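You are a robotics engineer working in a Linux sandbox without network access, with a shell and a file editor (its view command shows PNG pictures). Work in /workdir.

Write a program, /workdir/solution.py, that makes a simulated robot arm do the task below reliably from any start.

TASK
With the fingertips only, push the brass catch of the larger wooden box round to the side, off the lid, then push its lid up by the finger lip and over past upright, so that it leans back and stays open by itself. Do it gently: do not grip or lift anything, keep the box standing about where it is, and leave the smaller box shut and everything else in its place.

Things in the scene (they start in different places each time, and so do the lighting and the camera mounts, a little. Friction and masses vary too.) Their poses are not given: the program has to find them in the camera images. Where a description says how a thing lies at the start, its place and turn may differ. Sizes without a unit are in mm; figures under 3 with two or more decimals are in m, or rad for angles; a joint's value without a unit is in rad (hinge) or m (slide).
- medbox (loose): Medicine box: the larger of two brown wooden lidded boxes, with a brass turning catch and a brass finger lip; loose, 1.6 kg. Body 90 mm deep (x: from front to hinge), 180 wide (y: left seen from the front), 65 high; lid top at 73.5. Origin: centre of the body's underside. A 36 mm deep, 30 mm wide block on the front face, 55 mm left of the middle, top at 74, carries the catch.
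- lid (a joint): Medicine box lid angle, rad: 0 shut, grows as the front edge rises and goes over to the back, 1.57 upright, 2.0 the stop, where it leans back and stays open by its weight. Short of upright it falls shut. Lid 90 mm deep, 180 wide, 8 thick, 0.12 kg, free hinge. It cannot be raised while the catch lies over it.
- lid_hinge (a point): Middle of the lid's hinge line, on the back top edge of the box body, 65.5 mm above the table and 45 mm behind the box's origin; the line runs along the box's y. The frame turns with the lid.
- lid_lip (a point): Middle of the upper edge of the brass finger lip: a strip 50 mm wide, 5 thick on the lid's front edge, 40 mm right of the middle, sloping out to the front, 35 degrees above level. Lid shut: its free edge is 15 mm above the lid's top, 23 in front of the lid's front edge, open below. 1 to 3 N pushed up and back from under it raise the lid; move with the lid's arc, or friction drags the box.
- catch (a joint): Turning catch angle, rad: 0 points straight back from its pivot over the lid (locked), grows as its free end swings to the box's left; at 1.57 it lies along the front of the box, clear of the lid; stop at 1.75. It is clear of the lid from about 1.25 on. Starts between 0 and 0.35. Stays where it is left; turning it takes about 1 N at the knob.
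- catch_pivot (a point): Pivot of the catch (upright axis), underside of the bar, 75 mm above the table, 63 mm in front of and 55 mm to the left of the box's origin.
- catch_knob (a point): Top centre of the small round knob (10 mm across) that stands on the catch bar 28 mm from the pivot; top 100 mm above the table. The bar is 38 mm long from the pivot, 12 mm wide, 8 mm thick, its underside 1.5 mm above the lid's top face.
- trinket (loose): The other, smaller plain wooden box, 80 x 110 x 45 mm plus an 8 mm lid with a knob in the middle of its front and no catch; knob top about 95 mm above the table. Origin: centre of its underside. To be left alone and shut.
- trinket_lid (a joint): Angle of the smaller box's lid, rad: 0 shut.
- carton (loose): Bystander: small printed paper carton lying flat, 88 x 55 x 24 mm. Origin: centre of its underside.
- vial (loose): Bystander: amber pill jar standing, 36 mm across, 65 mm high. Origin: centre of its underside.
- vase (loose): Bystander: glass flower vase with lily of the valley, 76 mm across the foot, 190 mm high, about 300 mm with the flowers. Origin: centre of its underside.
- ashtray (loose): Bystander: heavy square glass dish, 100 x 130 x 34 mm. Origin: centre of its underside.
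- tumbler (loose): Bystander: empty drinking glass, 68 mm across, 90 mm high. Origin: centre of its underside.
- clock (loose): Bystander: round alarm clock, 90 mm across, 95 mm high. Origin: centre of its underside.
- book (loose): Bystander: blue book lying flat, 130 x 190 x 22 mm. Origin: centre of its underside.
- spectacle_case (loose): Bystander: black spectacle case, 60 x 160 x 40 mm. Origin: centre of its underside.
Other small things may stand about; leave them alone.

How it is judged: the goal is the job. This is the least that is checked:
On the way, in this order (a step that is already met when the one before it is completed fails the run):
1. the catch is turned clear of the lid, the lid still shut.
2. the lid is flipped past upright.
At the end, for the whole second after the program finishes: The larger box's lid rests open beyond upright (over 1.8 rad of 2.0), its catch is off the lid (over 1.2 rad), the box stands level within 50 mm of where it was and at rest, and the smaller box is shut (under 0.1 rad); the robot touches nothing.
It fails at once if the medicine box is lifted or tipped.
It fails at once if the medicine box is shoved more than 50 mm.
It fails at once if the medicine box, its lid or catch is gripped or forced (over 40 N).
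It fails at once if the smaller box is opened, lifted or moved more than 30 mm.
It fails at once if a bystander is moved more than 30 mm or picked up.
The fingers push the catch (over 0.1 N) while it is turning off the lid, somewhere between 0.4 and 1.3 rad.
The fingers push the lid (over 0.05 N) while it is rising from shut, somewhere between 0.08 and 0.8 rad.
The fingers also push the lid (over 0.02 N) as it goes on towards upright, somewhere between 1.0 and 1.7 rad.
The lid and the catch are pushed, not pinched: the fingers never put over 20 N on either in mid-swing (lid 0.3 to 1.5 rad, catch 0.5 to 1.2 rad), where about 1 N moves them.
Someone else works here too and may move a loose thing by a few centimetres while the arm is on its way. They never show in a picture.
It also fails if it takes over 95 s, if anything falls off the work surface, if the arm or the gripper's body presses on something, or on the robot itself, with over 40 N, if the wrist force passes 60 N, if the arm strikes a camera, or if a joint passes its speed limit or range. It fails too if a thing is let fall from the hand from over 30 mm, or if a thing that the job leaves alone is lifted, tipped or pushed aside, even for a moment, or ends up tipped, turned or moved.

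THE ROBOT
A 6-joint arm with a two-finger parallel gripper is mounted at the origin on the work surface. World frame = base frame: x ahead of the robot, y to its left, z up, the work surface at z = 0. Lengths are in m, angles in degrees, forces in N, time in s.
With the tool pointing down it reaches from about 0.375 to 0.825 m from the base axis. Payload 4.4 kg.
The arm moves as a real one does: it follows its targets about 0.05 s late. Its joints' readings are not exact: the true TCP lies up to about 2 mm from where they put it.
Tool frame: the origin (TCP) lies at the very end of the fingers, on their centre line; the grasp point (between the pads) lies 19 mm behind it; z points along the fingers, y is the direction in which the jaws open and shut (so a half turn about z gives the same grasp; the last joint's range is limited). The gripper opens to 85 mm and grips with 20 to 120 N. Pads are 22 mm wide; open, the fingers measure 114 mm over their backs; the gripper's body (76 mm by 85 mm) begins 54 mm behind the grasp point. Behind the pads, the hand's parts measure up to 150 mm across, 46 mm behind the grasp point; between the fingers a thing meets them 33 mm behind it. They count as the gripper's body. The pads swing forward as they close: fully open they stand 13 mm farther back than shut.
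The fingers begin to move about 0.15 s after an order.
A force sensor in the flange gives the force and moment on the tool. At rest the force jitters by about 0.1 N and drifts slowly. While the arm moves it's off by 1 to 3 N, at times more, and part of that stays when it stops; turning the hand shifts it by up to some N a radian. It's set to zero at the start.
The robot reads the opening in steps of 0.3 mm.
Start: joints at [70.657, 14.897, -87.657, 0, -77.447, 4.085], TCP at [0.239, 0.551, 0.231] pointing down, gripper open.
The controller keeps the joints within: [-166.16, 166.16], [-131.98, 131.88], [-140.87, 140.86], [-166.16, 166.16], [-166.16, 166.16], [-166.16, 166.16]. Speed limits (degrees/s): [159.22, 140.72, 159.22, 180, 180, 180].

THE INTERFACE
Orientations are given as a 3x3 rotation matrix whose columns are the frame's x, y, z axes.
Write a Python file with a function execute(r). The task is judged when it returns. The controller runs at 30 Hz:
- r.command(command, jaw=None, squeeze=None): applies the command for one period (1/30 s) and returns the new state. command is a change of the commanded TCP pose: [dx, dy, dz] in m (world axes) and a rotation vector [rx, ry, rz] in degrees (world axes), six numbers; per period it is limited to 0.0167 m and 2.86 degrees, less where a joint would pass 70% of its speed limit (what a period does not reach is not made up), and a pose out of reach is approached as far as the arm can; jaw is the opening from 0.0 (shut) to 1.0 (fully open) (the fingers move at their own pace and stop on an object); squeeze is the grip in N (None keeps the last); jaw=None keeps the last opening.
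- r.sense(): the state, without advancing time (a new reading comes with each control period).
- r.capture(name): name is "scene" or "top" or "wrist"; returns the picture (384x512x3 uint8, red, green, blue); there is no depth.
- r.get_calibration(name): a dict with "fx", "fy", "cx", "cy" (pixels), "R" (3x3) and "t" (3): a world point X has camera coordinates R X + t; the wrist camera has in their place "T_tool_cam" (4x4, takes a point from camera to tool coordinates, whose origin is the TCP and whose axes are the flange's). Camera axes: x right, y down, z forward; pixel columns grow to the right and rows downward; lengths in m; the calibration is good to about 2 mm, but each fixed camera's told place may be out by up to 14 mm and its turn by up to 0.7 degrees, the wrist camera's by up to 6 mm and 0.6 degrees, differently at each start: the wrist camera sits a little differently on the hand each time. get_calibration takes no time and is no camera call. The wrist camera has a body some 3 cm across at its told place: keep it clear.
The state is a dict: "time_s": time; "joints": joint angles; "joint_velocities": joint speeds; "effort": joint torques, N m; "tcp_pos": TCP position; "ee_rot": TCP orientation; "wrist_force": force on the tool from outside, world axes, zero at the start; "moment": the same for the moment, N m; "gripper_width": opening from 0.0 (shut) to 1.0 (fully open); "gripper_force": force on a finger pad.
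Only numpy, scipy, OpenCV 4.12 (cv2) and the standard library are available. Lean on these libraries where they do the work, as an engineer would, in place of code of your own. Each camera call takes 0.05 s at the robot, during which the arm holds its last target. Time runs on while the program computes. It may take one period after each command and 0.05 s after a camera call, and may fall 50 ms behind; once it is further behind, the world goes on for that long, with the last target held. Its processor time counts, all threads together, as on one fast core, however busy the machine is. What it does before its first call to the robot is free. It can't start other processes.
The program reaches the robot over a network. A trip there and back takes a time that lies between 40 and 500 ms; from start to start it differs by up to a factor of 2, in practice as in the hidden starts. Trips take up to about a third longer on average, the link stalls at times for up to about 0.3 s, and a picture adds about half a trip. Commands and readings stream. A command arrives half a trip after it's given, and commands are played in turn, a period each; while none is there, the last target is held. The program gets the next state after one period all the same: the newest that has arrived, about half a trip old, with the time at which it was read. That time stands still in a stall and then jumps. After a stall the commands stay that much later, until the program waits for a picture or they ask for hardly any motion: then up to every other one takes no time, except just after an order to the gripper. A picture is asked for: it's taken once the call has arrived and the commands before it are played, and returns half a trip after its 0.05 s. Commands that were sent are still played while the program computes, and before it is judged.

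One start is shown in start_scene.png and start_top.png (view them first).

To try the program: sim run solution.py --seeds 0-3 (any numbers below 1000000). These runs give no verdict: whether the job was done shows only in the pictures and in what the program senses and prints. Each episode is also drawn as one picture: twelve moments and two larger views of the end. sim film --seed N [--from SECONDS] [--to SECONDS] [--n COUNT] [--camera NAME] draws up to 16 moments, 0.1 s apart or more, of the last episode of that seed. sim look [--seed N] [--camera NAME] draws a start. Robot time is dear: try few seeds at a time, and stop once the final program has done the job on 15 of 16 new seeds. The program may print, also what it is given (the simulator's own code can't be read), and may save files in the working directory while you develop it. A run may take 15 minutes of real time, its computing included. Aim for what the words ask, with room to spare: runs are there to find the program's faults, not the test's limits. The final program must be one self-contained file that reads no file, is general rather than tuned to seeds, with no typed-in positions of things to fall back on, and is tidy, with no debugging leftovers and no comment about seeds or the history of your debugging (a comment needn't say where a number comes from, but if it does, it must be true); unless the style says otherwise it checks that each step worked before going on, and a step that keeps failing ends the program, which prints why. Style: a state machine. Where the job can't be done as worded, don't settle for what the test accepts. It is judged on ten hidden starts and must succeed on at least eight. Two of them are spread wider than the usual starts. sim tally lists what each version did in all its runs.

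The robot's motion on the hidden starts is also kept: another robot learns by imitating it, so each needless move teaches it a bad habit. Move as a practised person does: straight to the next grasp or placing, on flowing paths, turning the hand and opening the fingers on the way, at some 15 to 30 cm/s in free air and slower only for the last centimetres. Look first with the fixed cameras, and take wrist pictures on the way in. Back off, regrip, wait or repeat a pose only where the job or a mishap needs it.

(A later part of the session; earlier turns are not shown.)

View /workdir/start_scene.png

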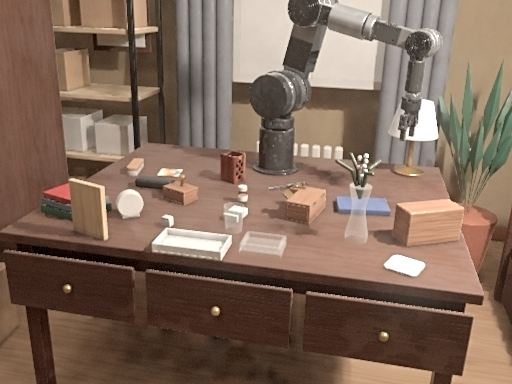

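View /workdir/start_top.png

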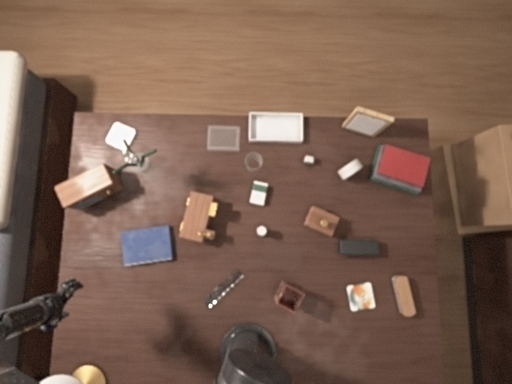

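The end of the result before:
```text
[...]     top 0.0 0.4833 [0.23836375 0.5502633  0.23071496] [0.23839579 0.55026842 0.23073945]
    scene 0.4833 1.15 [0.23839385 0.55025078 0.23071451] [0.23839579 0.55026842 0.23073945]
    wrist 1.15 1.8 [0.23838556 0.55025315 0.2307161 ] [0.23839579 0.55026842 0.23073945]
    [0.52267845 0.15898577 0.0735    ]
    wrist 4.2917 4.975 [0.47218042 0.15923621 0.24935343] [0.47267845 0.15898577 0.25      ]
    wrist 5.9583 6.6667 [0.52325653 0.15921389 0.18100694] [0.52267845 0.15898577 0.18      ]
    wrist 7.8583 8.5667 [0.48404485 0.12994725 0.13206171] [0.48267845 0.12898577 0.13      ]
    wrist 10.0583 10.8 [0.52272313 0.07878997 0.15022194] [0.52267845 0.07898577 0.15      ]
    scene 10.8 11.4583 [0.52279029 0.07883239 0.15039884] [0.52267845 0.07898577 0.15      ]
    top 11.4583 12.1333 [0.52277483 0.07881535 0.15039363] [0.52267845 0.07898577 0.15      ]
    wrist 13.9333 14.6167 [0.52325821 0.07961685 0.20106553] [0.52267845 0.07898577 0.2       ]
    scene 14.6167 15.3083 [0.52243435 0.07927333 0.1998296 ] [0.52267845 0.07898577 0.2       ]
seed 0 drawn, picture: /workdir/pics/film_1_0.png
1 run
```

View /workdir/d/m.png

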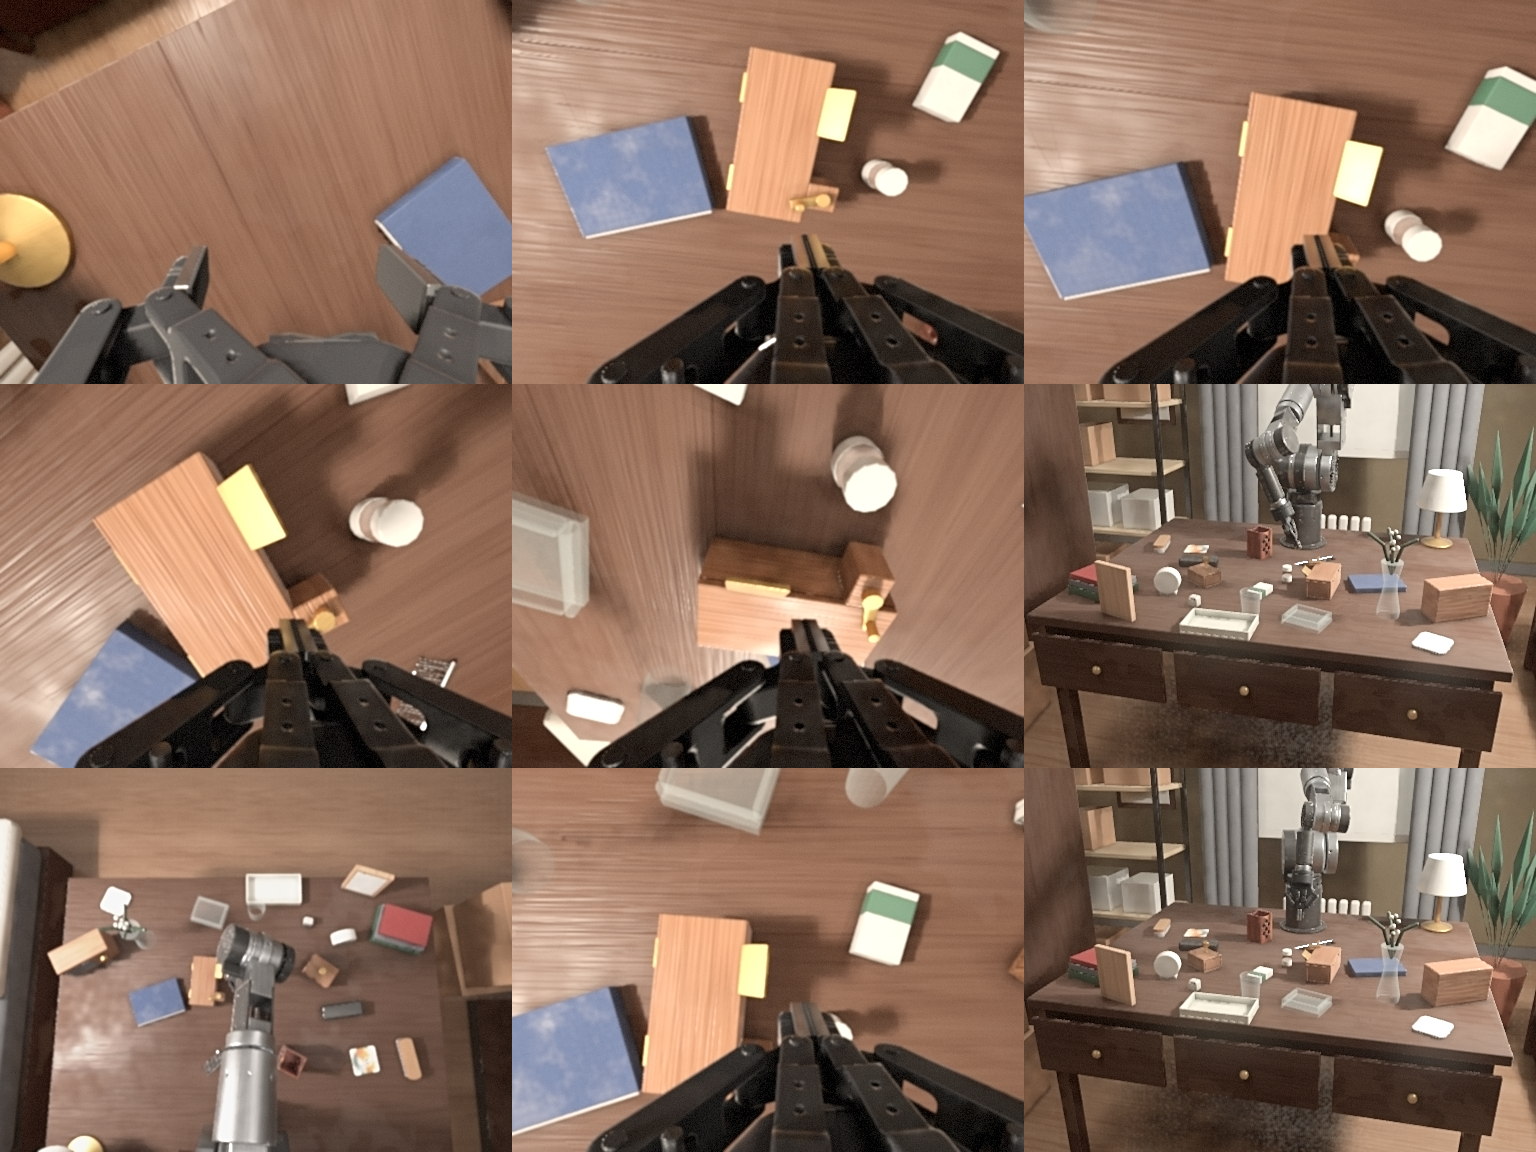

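```bash
cd /workdir; cat > kin.py <<'E'
import pickle,cv2,numpy as np
from scipy.spatial.transform import Rotation as Ro
from scipy.optimize import least_squares
np.set_printoptions(precision=4,suppress=True)
cal,log,pics=pickle.load(open('d/ex1.pkl','rb'))
Q=np.radians([s['joints'] for s in log]);P=np.array([s['tcp_pos'] for s in log]);R=np.array([s['ee_rot'] for s in log])
print(np.degrees(Q[::25]))
import itertools
best=[]
for sg in itertools.product([1,-1],repeat=5):
  for ax in itertools.product('xz',repeat=1):
    axes=[(0,0,1),(0,sg[0],0),(0,sg[1],0)]+([(sg[2],0,0),(0,sg[3],0),(sg[4],0,0)] if ax[0]=='x' else [(0,0,sg[2]),(0,sg[3],0),(0,0,sg[4])])
    Rs=[];M=Ro.identity(len(Q))
    for i,a in enumerate(axes): M=M*Ro.from_rotvec(Q[:,i:i+1]*np.array(a)); Rs.append(M.as_matrix())
    E=Ro.from_matrix(np.transpose(Rs[-1],(0,2,1))@R); m=E.mean(); e=(m.inv()*E).magnitude().max()
    best.append((e,axes,m.as_matrix(),Rs))
best.sort(key=lambda b:b[0]);e,axes,m,Rs=best[0];print(e,axes,m,best[1][:2])
A=np.concatenate([np.tile(np.eye(3),(len(Q),1,1))]+Rs,axis=2).reshape(-1,21)
x=np.linalg.lstsq(A,P.ravel(),rcond=1e-6)[0];print(x.reshape(-1,3),abs(A@x-P.ravel()).max())
w=[pics[3][1][30:290,190:400],pics[5][1][50:310,150:360],pics[6][1][120:380,180:390]]
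cv2.imwrite('d/m.png',cv2.resize(np.hstack(w)[...,::-1],None,fx=3,fy=3,interpolation=cv2.INTER_CUBIC))
for s in log[::10]: print(round(s['time_s'],2),s['tcp_pos'],s['wrist_force'],round(s['gripper_width'],3),round(s['gripper_force'],1))
E
python3 kin.py
```

View /workdir/d/m.png

View /workdir/pics/film_1_0.png

```text
[[  70.656    14.9258  -87.6872    0.0043  -77.4483    4.0852]
 [  69.9645   14.2649  -88.3236    0.0045  -77.447     4.7361]
 [  51.51      0.1326 -102.5852    0.0062  -76.8456   12.8653]
 [  23.5478   -0.892  -102.8215    0.0031  -78.1875   16.9559]
 [  22.9514    1.0595 -102.2853    0.0051  -76.2624   16.4242]
 [  21.4003    9.0182 -100.2433    0.0038  -70.3401   16.6242]
 [  19.8929    5.2609 -110.4176    0.0035  -64.2334   53.3123]
 [   9.2468    7.898  -106.1662   11.4864  -67.3321   58.8218]
 [  -4.2468   10.4114 -103.3532   26.5757  -70.3568   69.1748]
 [   6.643     3.2441 -106.4101   10.7384  -65.8622   45.7493]]
9.562464882506463e-16 [(0, 0, 1), (0, 1, 0), (0, -1, 0), (0, 0, 1), (0, -1, 0), (0, 0, 1)] [[-1.     -0.0001 -0.    ]
 [ 0.0001 -1.     -0.    ]
 [-0.     -0.      1.    ]] (np.float64(0.35391464265308087), [(0, 0, 1), (0, 1, 0), (0, 1, 0), (0, 0, -1), (0, 1, 0), (0, 0, 1)])
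[[ 0.     -0.      0.1725]
 [-0.      0.007   0.1725]
 [ 0.      0.007   0.3758]
 [-0.      0.007   0.2571]
 [ 0.     -0.0319  0.2571]
 [ 0.     -0.0319  0.1826]
 [-0.      0.      0.1826]] 8.881784197001252e-16
1.82 [0.2384 0.5503 0.2307] [ 0.1335 -0.0303  0.1687] 0.998 0.0
2.17 [0.2384 0.5503 0.2307] [-0.0387  0.0056 -0.0355] 0.998 0.0
2.51 [0.2385 0.5502 0.2308] [-0.4359 -0.0289 -0.6447] 0.804 0.0
2.84 [0.2543 0.5235 0.2321] [-0.2753  0.3594 -0.6653] 0.205 0.0
3.18 [0.294  0.4574 0.2373] [ 0.6366 -0.3693 -0.6496] 0.0 0.0
3.51 [0.3478 0.3689 0.2425] [ 3.0191 -0.177  -1.1919] 0.0 0.0
3.85 [0.4076 0.2719 0.2478] [ 3.8521 -2.5412  0.4366] 0.0 0.0
4.18 [0.4473 0.1961 0.2487] [ 4.1073 -4.2458 -0.6742] 0.0 0.0
5.17 [0.4727 0.1595 0.2501] [ 3.4597 -4.1916 -0.1228] 0.0 0.0
5.52 [0.473  0.1596 0.2504] [ 3.5383 -4.1714 -0.0169] 0.0 0.0
5.83 [0.486  0.1595 0.237 ] [ 4.4376 -3.8807  0.3502] 0.0 0.0
6.87 [0.5235 0.1593 0.1817] [ 3.9704 -3.3714 -0.7513] 0.0 0.0
7.2 [0.5236 0.1594 0.1817] [ 4.1396 -3.0664 -0.7645] 0.0 0.0
7.53 [0.5189 0.1561 0.1737] [ 5.5573 -3.8195  0.136 ] 0.0 0.0
7.86 [0.4988 0.1411 0.1498] [ 5.7389 -6.9157  0.5106] 0.0 0.0
8.88 [0.4832 0.1295 0.1313] [ 4.4429 -8.0479  0.0349] 0.0 0.0
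9.24 [0.4833 0.1274 0.1309] [ 4.2681 -7.776   0.4035] 0.0 0.0
9.57 [0.4909 0.1176 0.1336] [ 3.5279 -8.5089 -0.6783] 0.0 0.0
9.91 [0.5057 0.0988 0.1402] [ 1.9797 -9.3679 -1.6446] 0.0 0.0
12.28 [0.5227 0.0792 0.1504] [  0.2014 -10.5791  -2.9331] 0.0 0.0
12.63 [0.5227 0.0794 0.1504] [  0.0461 -10.3501  -2.3833] 0.0 0.0
12.97 [0.5198 0.0803 0.1505] [  1.7283 -11.6468  -2.055 ] 0.0 0.0
13.28 [0.5268 0.0808 0.1677] [  2.9636 -10.3895  -2.3363] 0.0 0.0
13.63 [0.5261 0.0821 0.1867] [ 4.165  -8.491  -0.8372] 0.0 0.0
```

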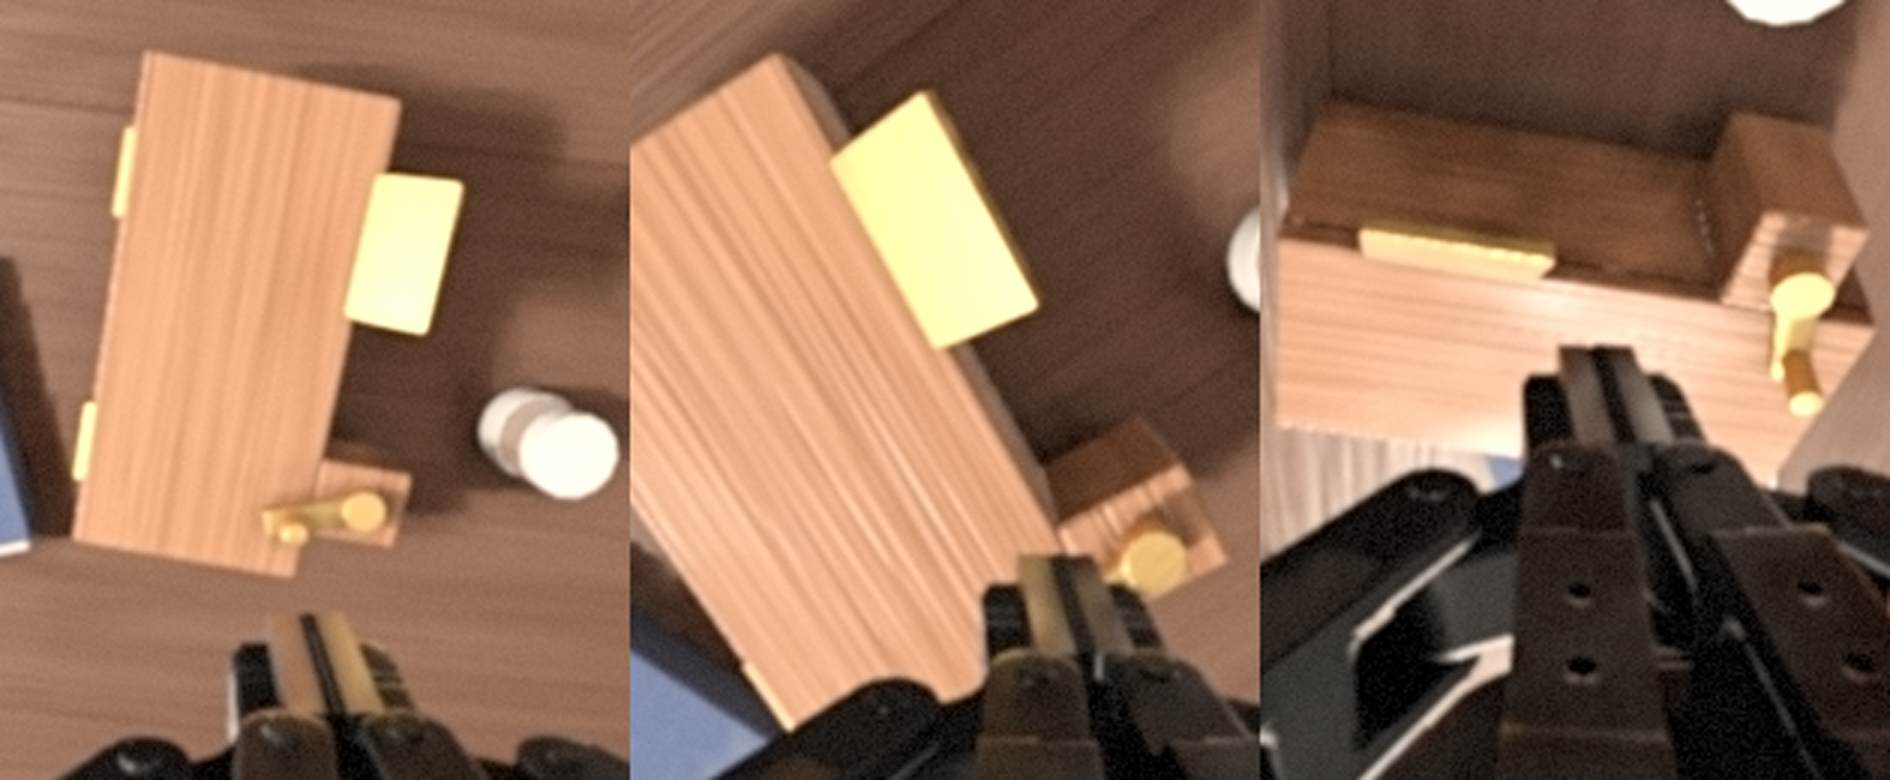

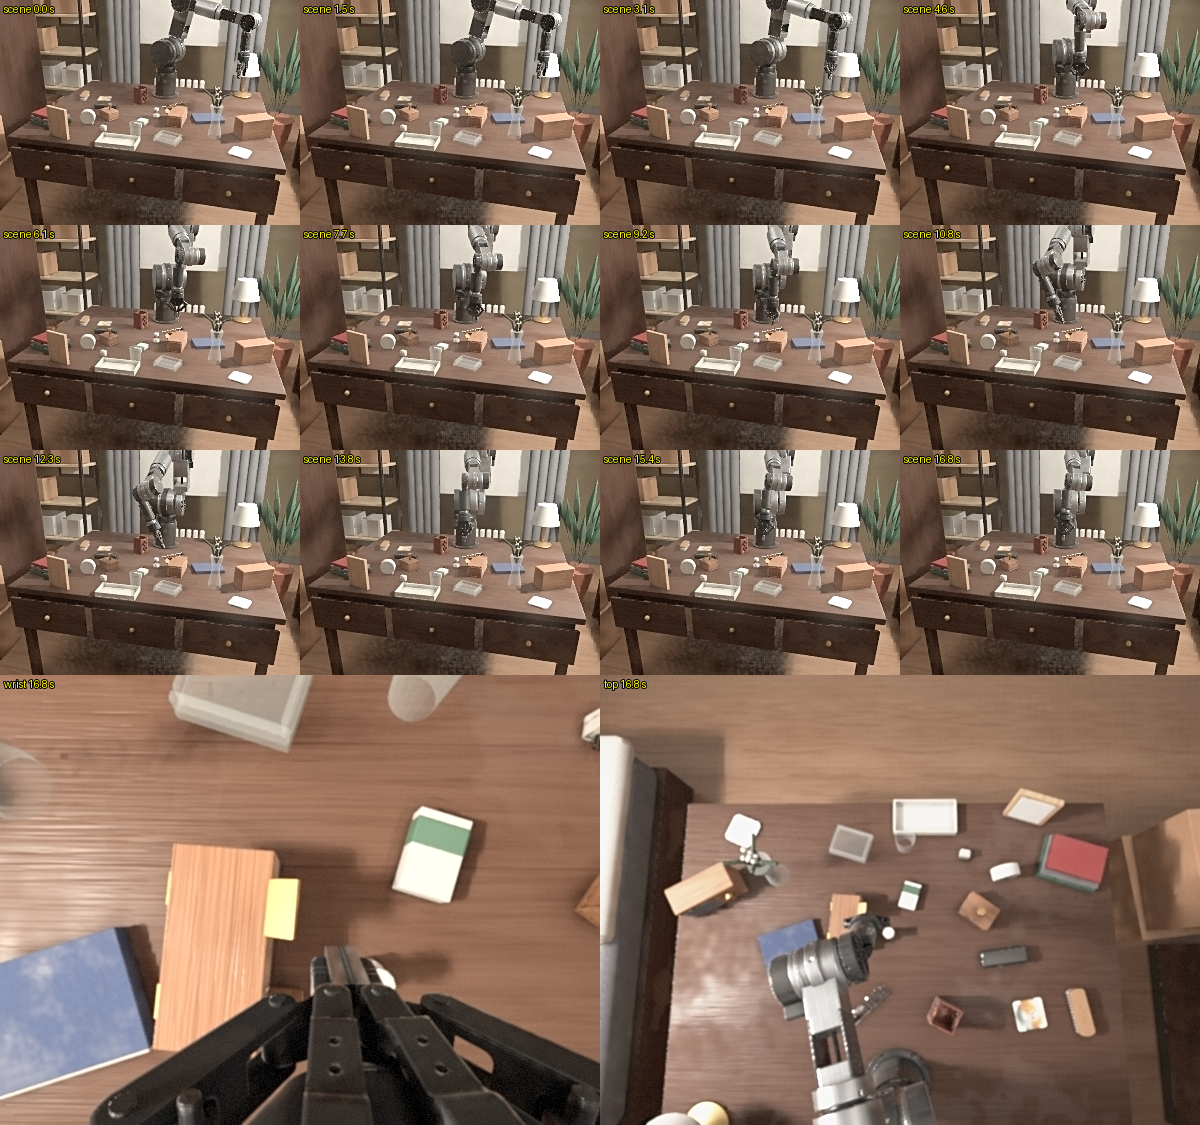

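```bash
cd /workdir; time (for s in $(seq 24 89); do f=$(sim look --seed $s --camera top | awk '{print $2}'); mv $f d/top_$s.png; done)
cat > co.py <<'E'
import pickle,cv2,numpy as np,time
cal,log,pics=pickle.load(open('d/ex1.pkl','rb'))
c=cal['top']
K=np.array([[c['fx'],0,c['cx']],[0,c['fy'],c['cy']],[0,0,1]]);P=K@np.c_[c['R'],c['t']]
def warp(im,P,org,step,shape,z):
    H=P@np.array([[step,0,org[0]],[0,step,org[1]],[0,0,z],[0,0,1]])
    return cv2.warpPerspective(im,H,shape,flags=cv2.INTER_LINEAR|cv2.WARP_INVERSE_MAP)
if __name__=='__main__':
  rows=[]
  for s in [0,1,5,6,10,13,17,22]:
    im=cv2.imread(f'd/top_{s}.png');w=warp(im,P,(.25,-.6),.003,(200,420),.0735)
    lab=cv2.cvtColor(w.astype('f4')/255,cv2.COLOR_BGR2Lab)
    f=w.astype('f4')
    g=lambda x:cv2.cvtColor(np.clip(x,0,255).astype('u1'),cv2.COLOR_GRAY2BGR)
    rows.append(np.vstack([w,g(lab[...,2]*6),g((lab[...,2]-lab[...,1])*8+60)]))
  cv2.imwrite('d/m.png',np.hstack(rows))
E
python3 co.py
```

View /workdir/d/m.png

```text

real	3m41.867s
user	0m2.900s
sys	0m0.811s
```

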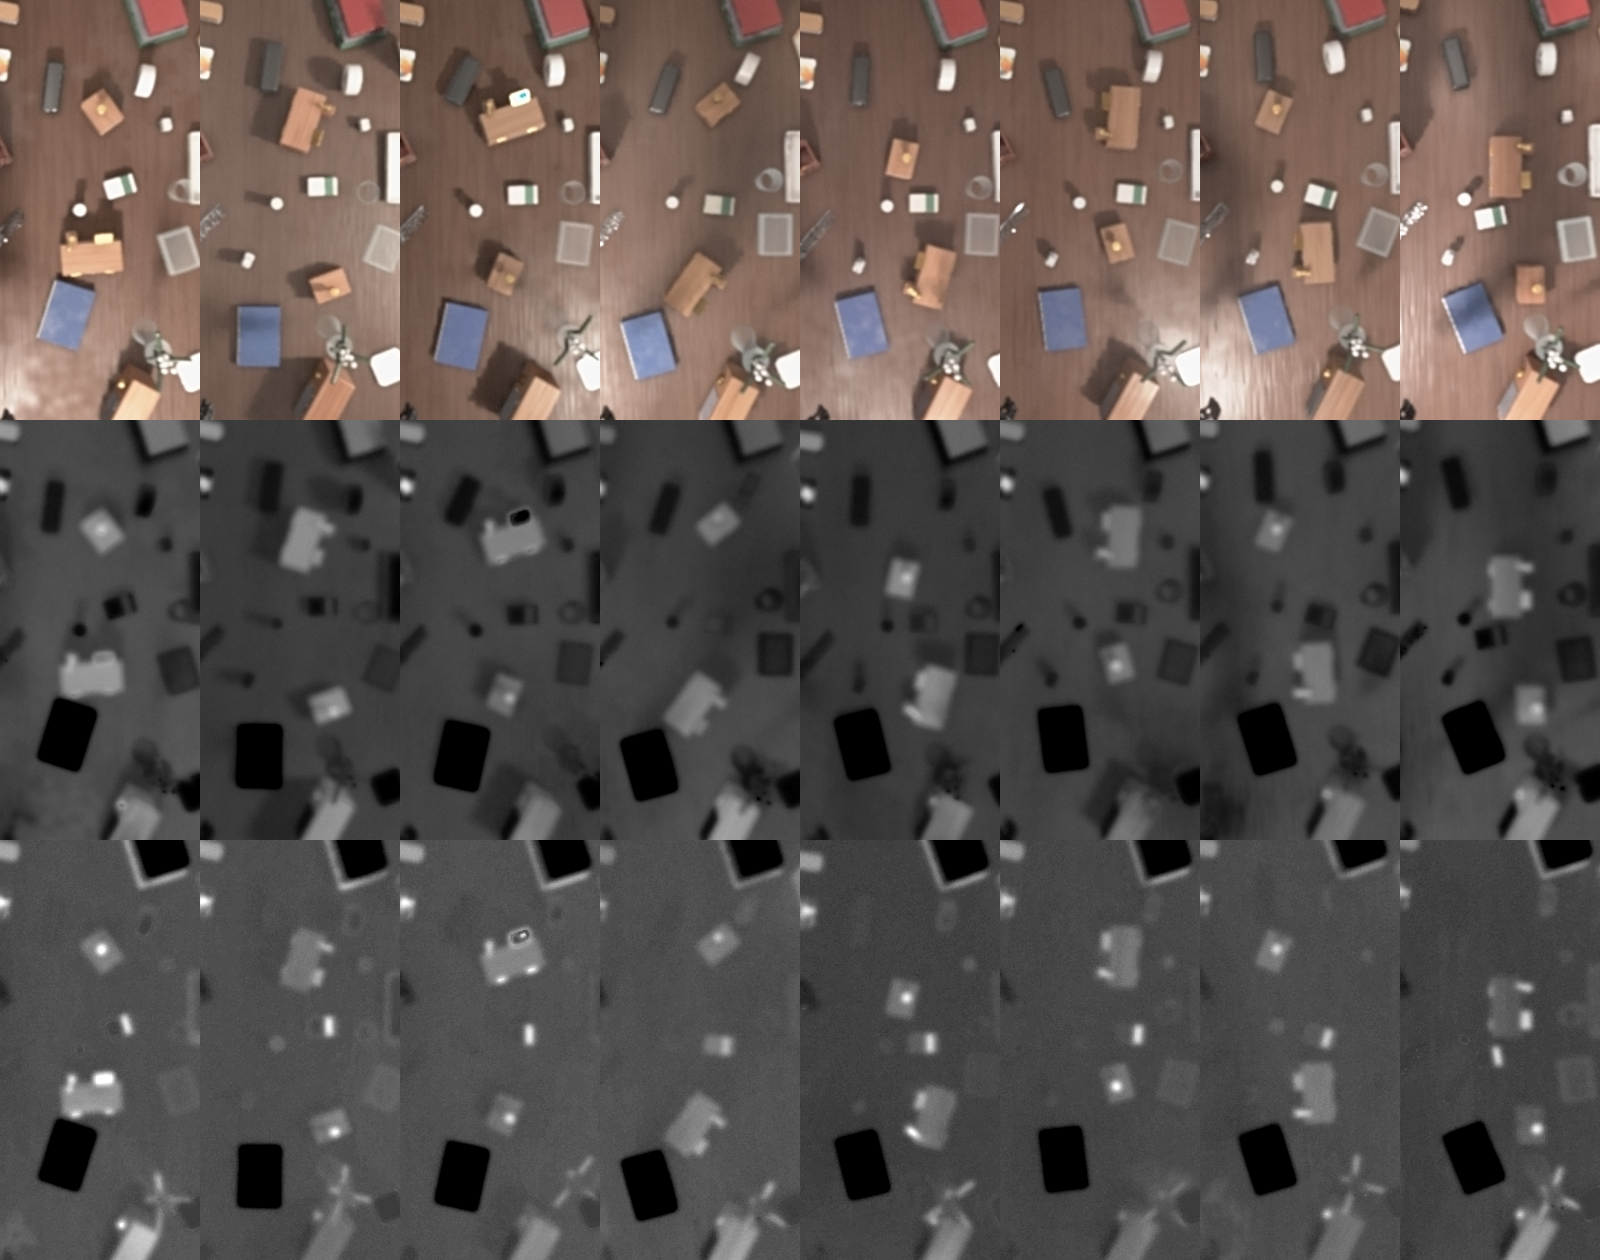

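```bash
cd /workdir; cat > co2.py <<'E'
import pickle,cv2,numpy as np,time
from co import P,warp
def rot2(a): return np.array([[np.cos(a),-np.sin(a)],[np.sin(a),np.cos(a)]])
def kernel(yaw,step):
    n=int(.135/step);g=np.mgrid[-n:n+1,-n:n+1][::-1].transpose(1,2,0)*step@rot2(yaw)
    def sd(c,h): return np.max(abs(g-c)-h,axis=2)
    d=np.minimum.reduce([sd((0,0),(.045,.09)),sd((-.063,.055),(.018,.015)),sd((-.056,-.04),(.012,.025))])
    ins=np.clip(.5-d/step,0,1);ring=np.clip(.5-(d-.02)/step,0,1)-ins
    return (ins/ins.sum()-ring/ring.sum()).astype('f4')
step=.004
Ks=[kernel(a,step) for a in np.radians(np.arange(0,360,5))]
def find(im):
    org=np.array([.15,-.7]);w=warp(im,P,org,step,(190,350),.0735)
    b=cv2.cvtColor(w.astype('f4')/255,cv2.COLOR_BGR2Lab)[...,2]
    f=np.clip((b-np.median(b)-2)/7,0,1)
    g=np.mgrid[:350,:190][::-1].transpose(1,2,0)*step+org;rad=np.hypot(g[...,0],g[...,1])
    S=np.array([cv2.filter2D(f,-1,k) for k in Ks])*((rad>.33)&(rad<.8))
    k,i,j=np.unravel_index(S.argmax(),S.shape)
    far=np.linalg.norm(g-g[i,j],axis=2)>.1
    return g[i,j],np.radians(k*5),S.max(),S[(k+np.arange(30,43))%72].max(),(S*far).max()
if __name__=='__main__':
  T=[];res=[]
  for s in range(90):
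    im=cv2.imread(f'd/top_{s}.png');t=time.time();p,a,s1,s2,s3=find(im);t=time.time()-t
    res.append((*p,a,s1,s1-s2,s3,t))
    M=np.eye(4);M[:2,:2]=rot2(a);M[:2,3]=p
    w=warp(im,P@M,(-.2,-.13),.002,(150,130),.0735)
    cv2.putText(w,str(s),(2,12),0,.45,(0,255,0));cv2.rectangle(w,(78,20),(122,110),(255,0,0));cv2.rectangle(w,(51,41),(63,49),(0,0,255))
    T.append(w)
  res=np.array(res);np.set_printoptions(precision=3,suppress=True);print(res.min(0),res.max(0),np.hypot(res[:,0],res[:,1]).min(),np.hypot(res[:,0],res[:,1]).max());np.save('d/co.npy',res)
  cv2.imwrite('d/m.png',np.vstack([np.hstack(T[i*10:i*10+10]) for i in range(9)]))
E
python3 co2.py
```

View /workdir/d/m.png

```text
[ 0.458 -0.308  0.     0.627  0.001  0.238  0.313] [0.662 0.292 6.196 0.844 0.155 0.536 0.629] 0.49589111708115924 0.6901622997527466
```

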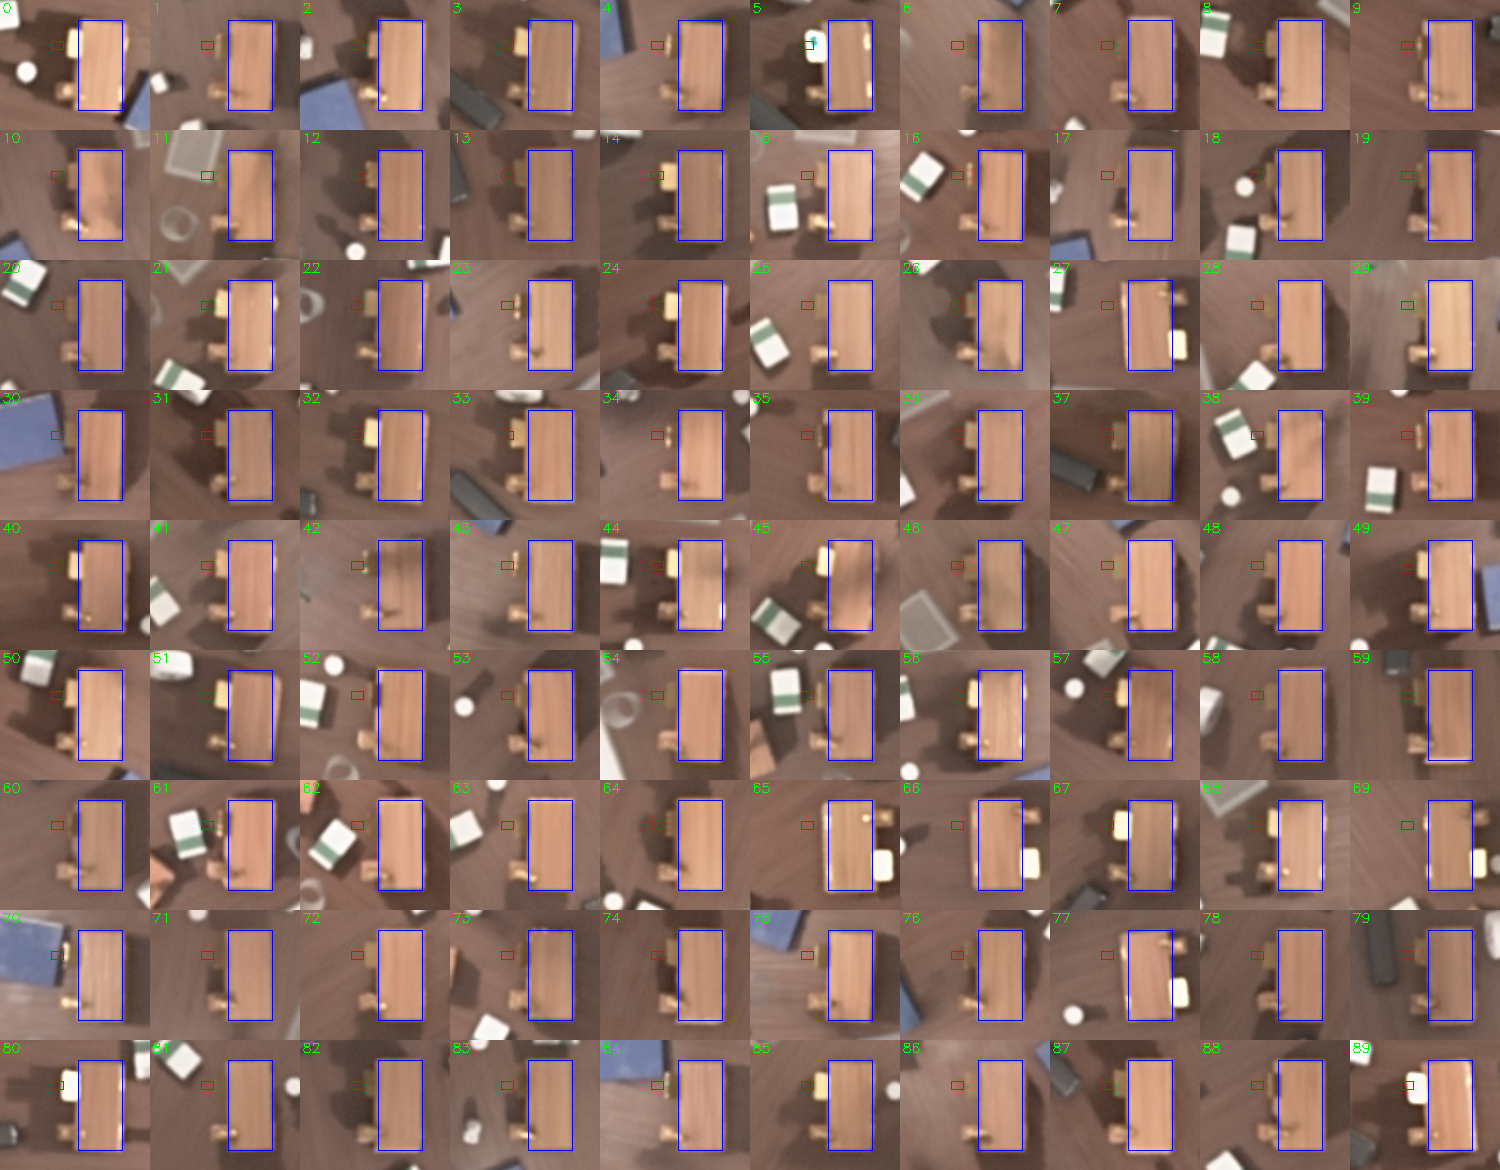

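```bash
cd /workdir; cat > ba.py <<'E'
import pickle,cv2,numpy as np
from scipy.spatial.transform import Rotation as Ro
from scipy.optimize import least_squares
from scipy.ndimage import map_coordinates as mc
np.set_printoptions(precision=4,suppress=True)
cal,log,pics=pickle.load(open('d/ex1.pkl','rb'))
c=cal['wrist'];K=np.array([[c['fx'],0,c['cx']],[0,c['fy'],c['cy']],[0,0,1]]);T0=np.array(c['T_tool_cam'])
V=[pics[i] for i in(3,4,5,6,9)]
z=73.5
E=np.array([[[-45,-90,z],[45,-90,z]],[[45,-90,z],[45,90,z]],[[45,90,z],[-45,90,z]],[[-45,38,z],[-45,-13,z]],[[-45,-67,z],[-45,-90,z]],
[[-68,-65,88.5],[-68,-15,88.5]],[[-68,-65,88.5],[-46,-65,z]],[[-68,-15,88.5],[-46,-15,z]],[[-46,-65,z],[-46,-15,z]],
[[-81,40,74],[-81,70,74]],[[-81,40,74],[-45,40,74]],[[-81,70,74],[-45,70,74]]])/1000
def Tm(p,r): T=np.eye(4);T[:3,:3]=Ro.from_rotvec(r).as_matrix();T[:3,3]=p;return T
def cam(x): return Tm(x[4:7],[0,0,0])@T0@Tm([0,0,0],x[7:10])
def proj(x,s,X):
    H=np.eye(4);H[:3,:3]=s['ee_rot'];H[:3,3]=s['tcp_pos']
    M=K@(np.linalg.inv(H@cam(x))@Tm(x[:3],[0,0,x[3]]))[:3];u=X@M[:,:3].T+M[:,3];return u[...,:2]/u[...,2:]
# hand-picked corners: lid corners in views
man=[(0,[[45,-90,z],[-45,-90,z],[45,90,z],[-45,90,z]],[[239,47],[323,63],[215,209],[288,222]]),(2,[[45,-90,z],[-45,-90,z]],[[94,135],[198,68]]),(3,[[-45,-90,z],[45,-90,z]],[[187,199],[185,261]])]
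pri=lambda x:np.r_[x[2]/.001,x[4:7]/.004,x[7:]/.006]*.5
x=least_squares(lambda x:np.r_[np.concatenate([(proj(x,V[i][2],np.array(X)/1000)-u).ravel() for i,X,u in man]),pri(x)],np.r_[.52,.16,0,1.5,np.zeros(6)]).x;print(x)
tt=np.linspace(.1,.9,12)[:,None]
S=(E[:,None,0]*(1-tt)+E[:,None,1]*tt);D=np.repeat((E[:,1]-E[:,0])[:,None],12,1)
for it in range(3):
    obs=[]
    for v in V:
        L=cv2.GaussianBlur(cv2.cvtColor(v[1],cv2.COLOR_RGB2GRAY).astype('f4'),(0,0),.7)
        u=proj(x,v[2],S);d=proj(x,v[2],S+D*.01)-u;n=d[...,::-1]*[1,-1]/np.linalg.norm(d,axis=-1,keepdims=True)
        o=np.arange(-3,3.01,.1);q=u[...,None,:]+o[:,None]*n[...,None,:]
        f=lambda q:mc(L,[q[...,1],q[...,0]],order=3)
        g=abs(f(q+n[...,None,:]*.5)-f(q-n[...,None,:]*.5));k=g.argmax(-1)
        dark=cv2.dilate((L<45).astype('u1'),np.ones((9,9)));ok=(g.max(-1)>8)&(k>0)&(k<60)&(mc(dark,[u[...,1],u[...,0]],order=0)==0)
        obs.append((u+o[k][...,None]*n,n,ok))
    fr=lambda x:[((proj(x,v[2],S)-u)*n).sum(-1)*ok for v,(u,n,ok) in zip(V,obs)]
    x=least_squares(lambda x:np.r_[np.ravel(fr(x))*.5,pri(x)],x,loss='soft_l1',f_scale=.3).x;print(x)
print(np.array([[np.median(r[ok]) if ok.sum()>4 else np.nan for r,ok in zip(R,o[2])] for R,o in zip(fr(x),obs)]).round(2))
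print(cam(x));np.save('d/cam0.npy',cam(x))
out=[]
for v in V[:4]:
    im=cv2.resize(v[1][...,::-1],None,fx=4,fy=4,interpolation=cv2.INTER_CUBIC)
    for p in proj(x,v[2],S).reshape(-1,2): cv2.circle(im,tuple(np.int32((p+.5)*4)),1,(255,0,0),-1)
    for X in ([-63,55,83],[-63,55,86],[-63+28*np.cos(.25),55+28*np.sin(.25),100]): cv2.circle(im,tuple(np.int32((proj(x,v[2],np.array(X)/1000)+.5)*4)),2,(0,0,255),-1)
    M=K@np.linalg.inv(cam(x))[:3]
    for X in [[11,y,zz] for y in(-6.7,0,6.7) for zz in(0,-10,-20,-37)]:
        u=M@np.r_[np.array(X)/1000,1];cv2.circle(im,tuple(np.int32((u[:2]/u[2]+.5)*4)),2,(0,255,0),-1)
    out.append(im[160:1200,720:1600])
cv2.imwrite('d/m.png',np.hstack([out[0],out[3]]))
m=np.mean([v[1] for v in V],0)[220:340,240:370,::-1]
cv2.imwrite('d/m2.png',np.hstack([cv2.resize(255*(a/255)**.55,None,fx=7,fy=7,interpolation=cv2.INTER_CUBIC) for a in(m,pics[2][1][230:350,120:250,::-1])]))
E
python3 ba.py; sed -i 's/precision=4/precision=5/' kin.py; cp d/m.png d/m1.png; python3 kin.py | sed -n 14,20p
```

View /workdir/d/m1.png

View /workdir/d/m2.png

```text
[ 0.5154  0.1725  0.0001  1.5033  0.0015 -0.0022 -0.0045  0.0064 -0.0001
  0.0029]
[ 0.5145  0.1717 -0.0006  1.5089  0.0027 -0.0038  0.001  -0.001   0.0089
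  0.0016]
[ 0.5149  0.1718 -0.0016  1.5078  0.003  -0.0046  0.0024 -0.001   0.0116
  0.0025]
[ 0.5149  0.1719 -0.0018  1.508   0.003  -0.0048  0.0026 -0.0008  0.0119
  0.0023]
[[-0.52  0.6   0.11  0.11  0.06 -1.05  0.98 -1.62   nan -0.01 -0.11 -0.41]
 [ 2.6   1.74   nan -0.3  -0.1  -1.7   2.56 -0.94   nan   nan  0.63   nan]
 [-1.08 -1.35   nan -0.38 -0.09 -0.61  0.69 -1.25   nan  0.93  0.55  0.2 ]
 [-0.83   nan -0.4   0.53  0.43  0.42  1.33 -1.49  2.77 -0.48  0.39  0.04]
 [ 0.01 -0.23   nan -0.48 -0.48 -0.56  1.51 -0.88   nan   nan   nan   nan]]
[[-0.0002 -0.9632 -0.2687  0.0721]
 [ 0.9999 -0.0035  0.0119 -0.0216]
 [-0.0124 -0.2687  0.9631 -0.1395]
 [ 0.      0.      0.      1.    ]]
[[ 0.      -0.       0.17254]
 [-0.       0.00703  0.17254]
 [ 0.       0.00703  0.3758 ]
 [-0.       0.00703  0.25708]
 [ 0.      -0.0319   0.25708]
 [ 0.      -0.0319   0.18259]
 [-0.       0.       0.18259]] 8.881784197001252e-16
[ WARN:0@1.034] global loadsave.cpp:1063 imwrite_ Unsupported depth image for selected encoder is fallbacked to CV_8U.
```

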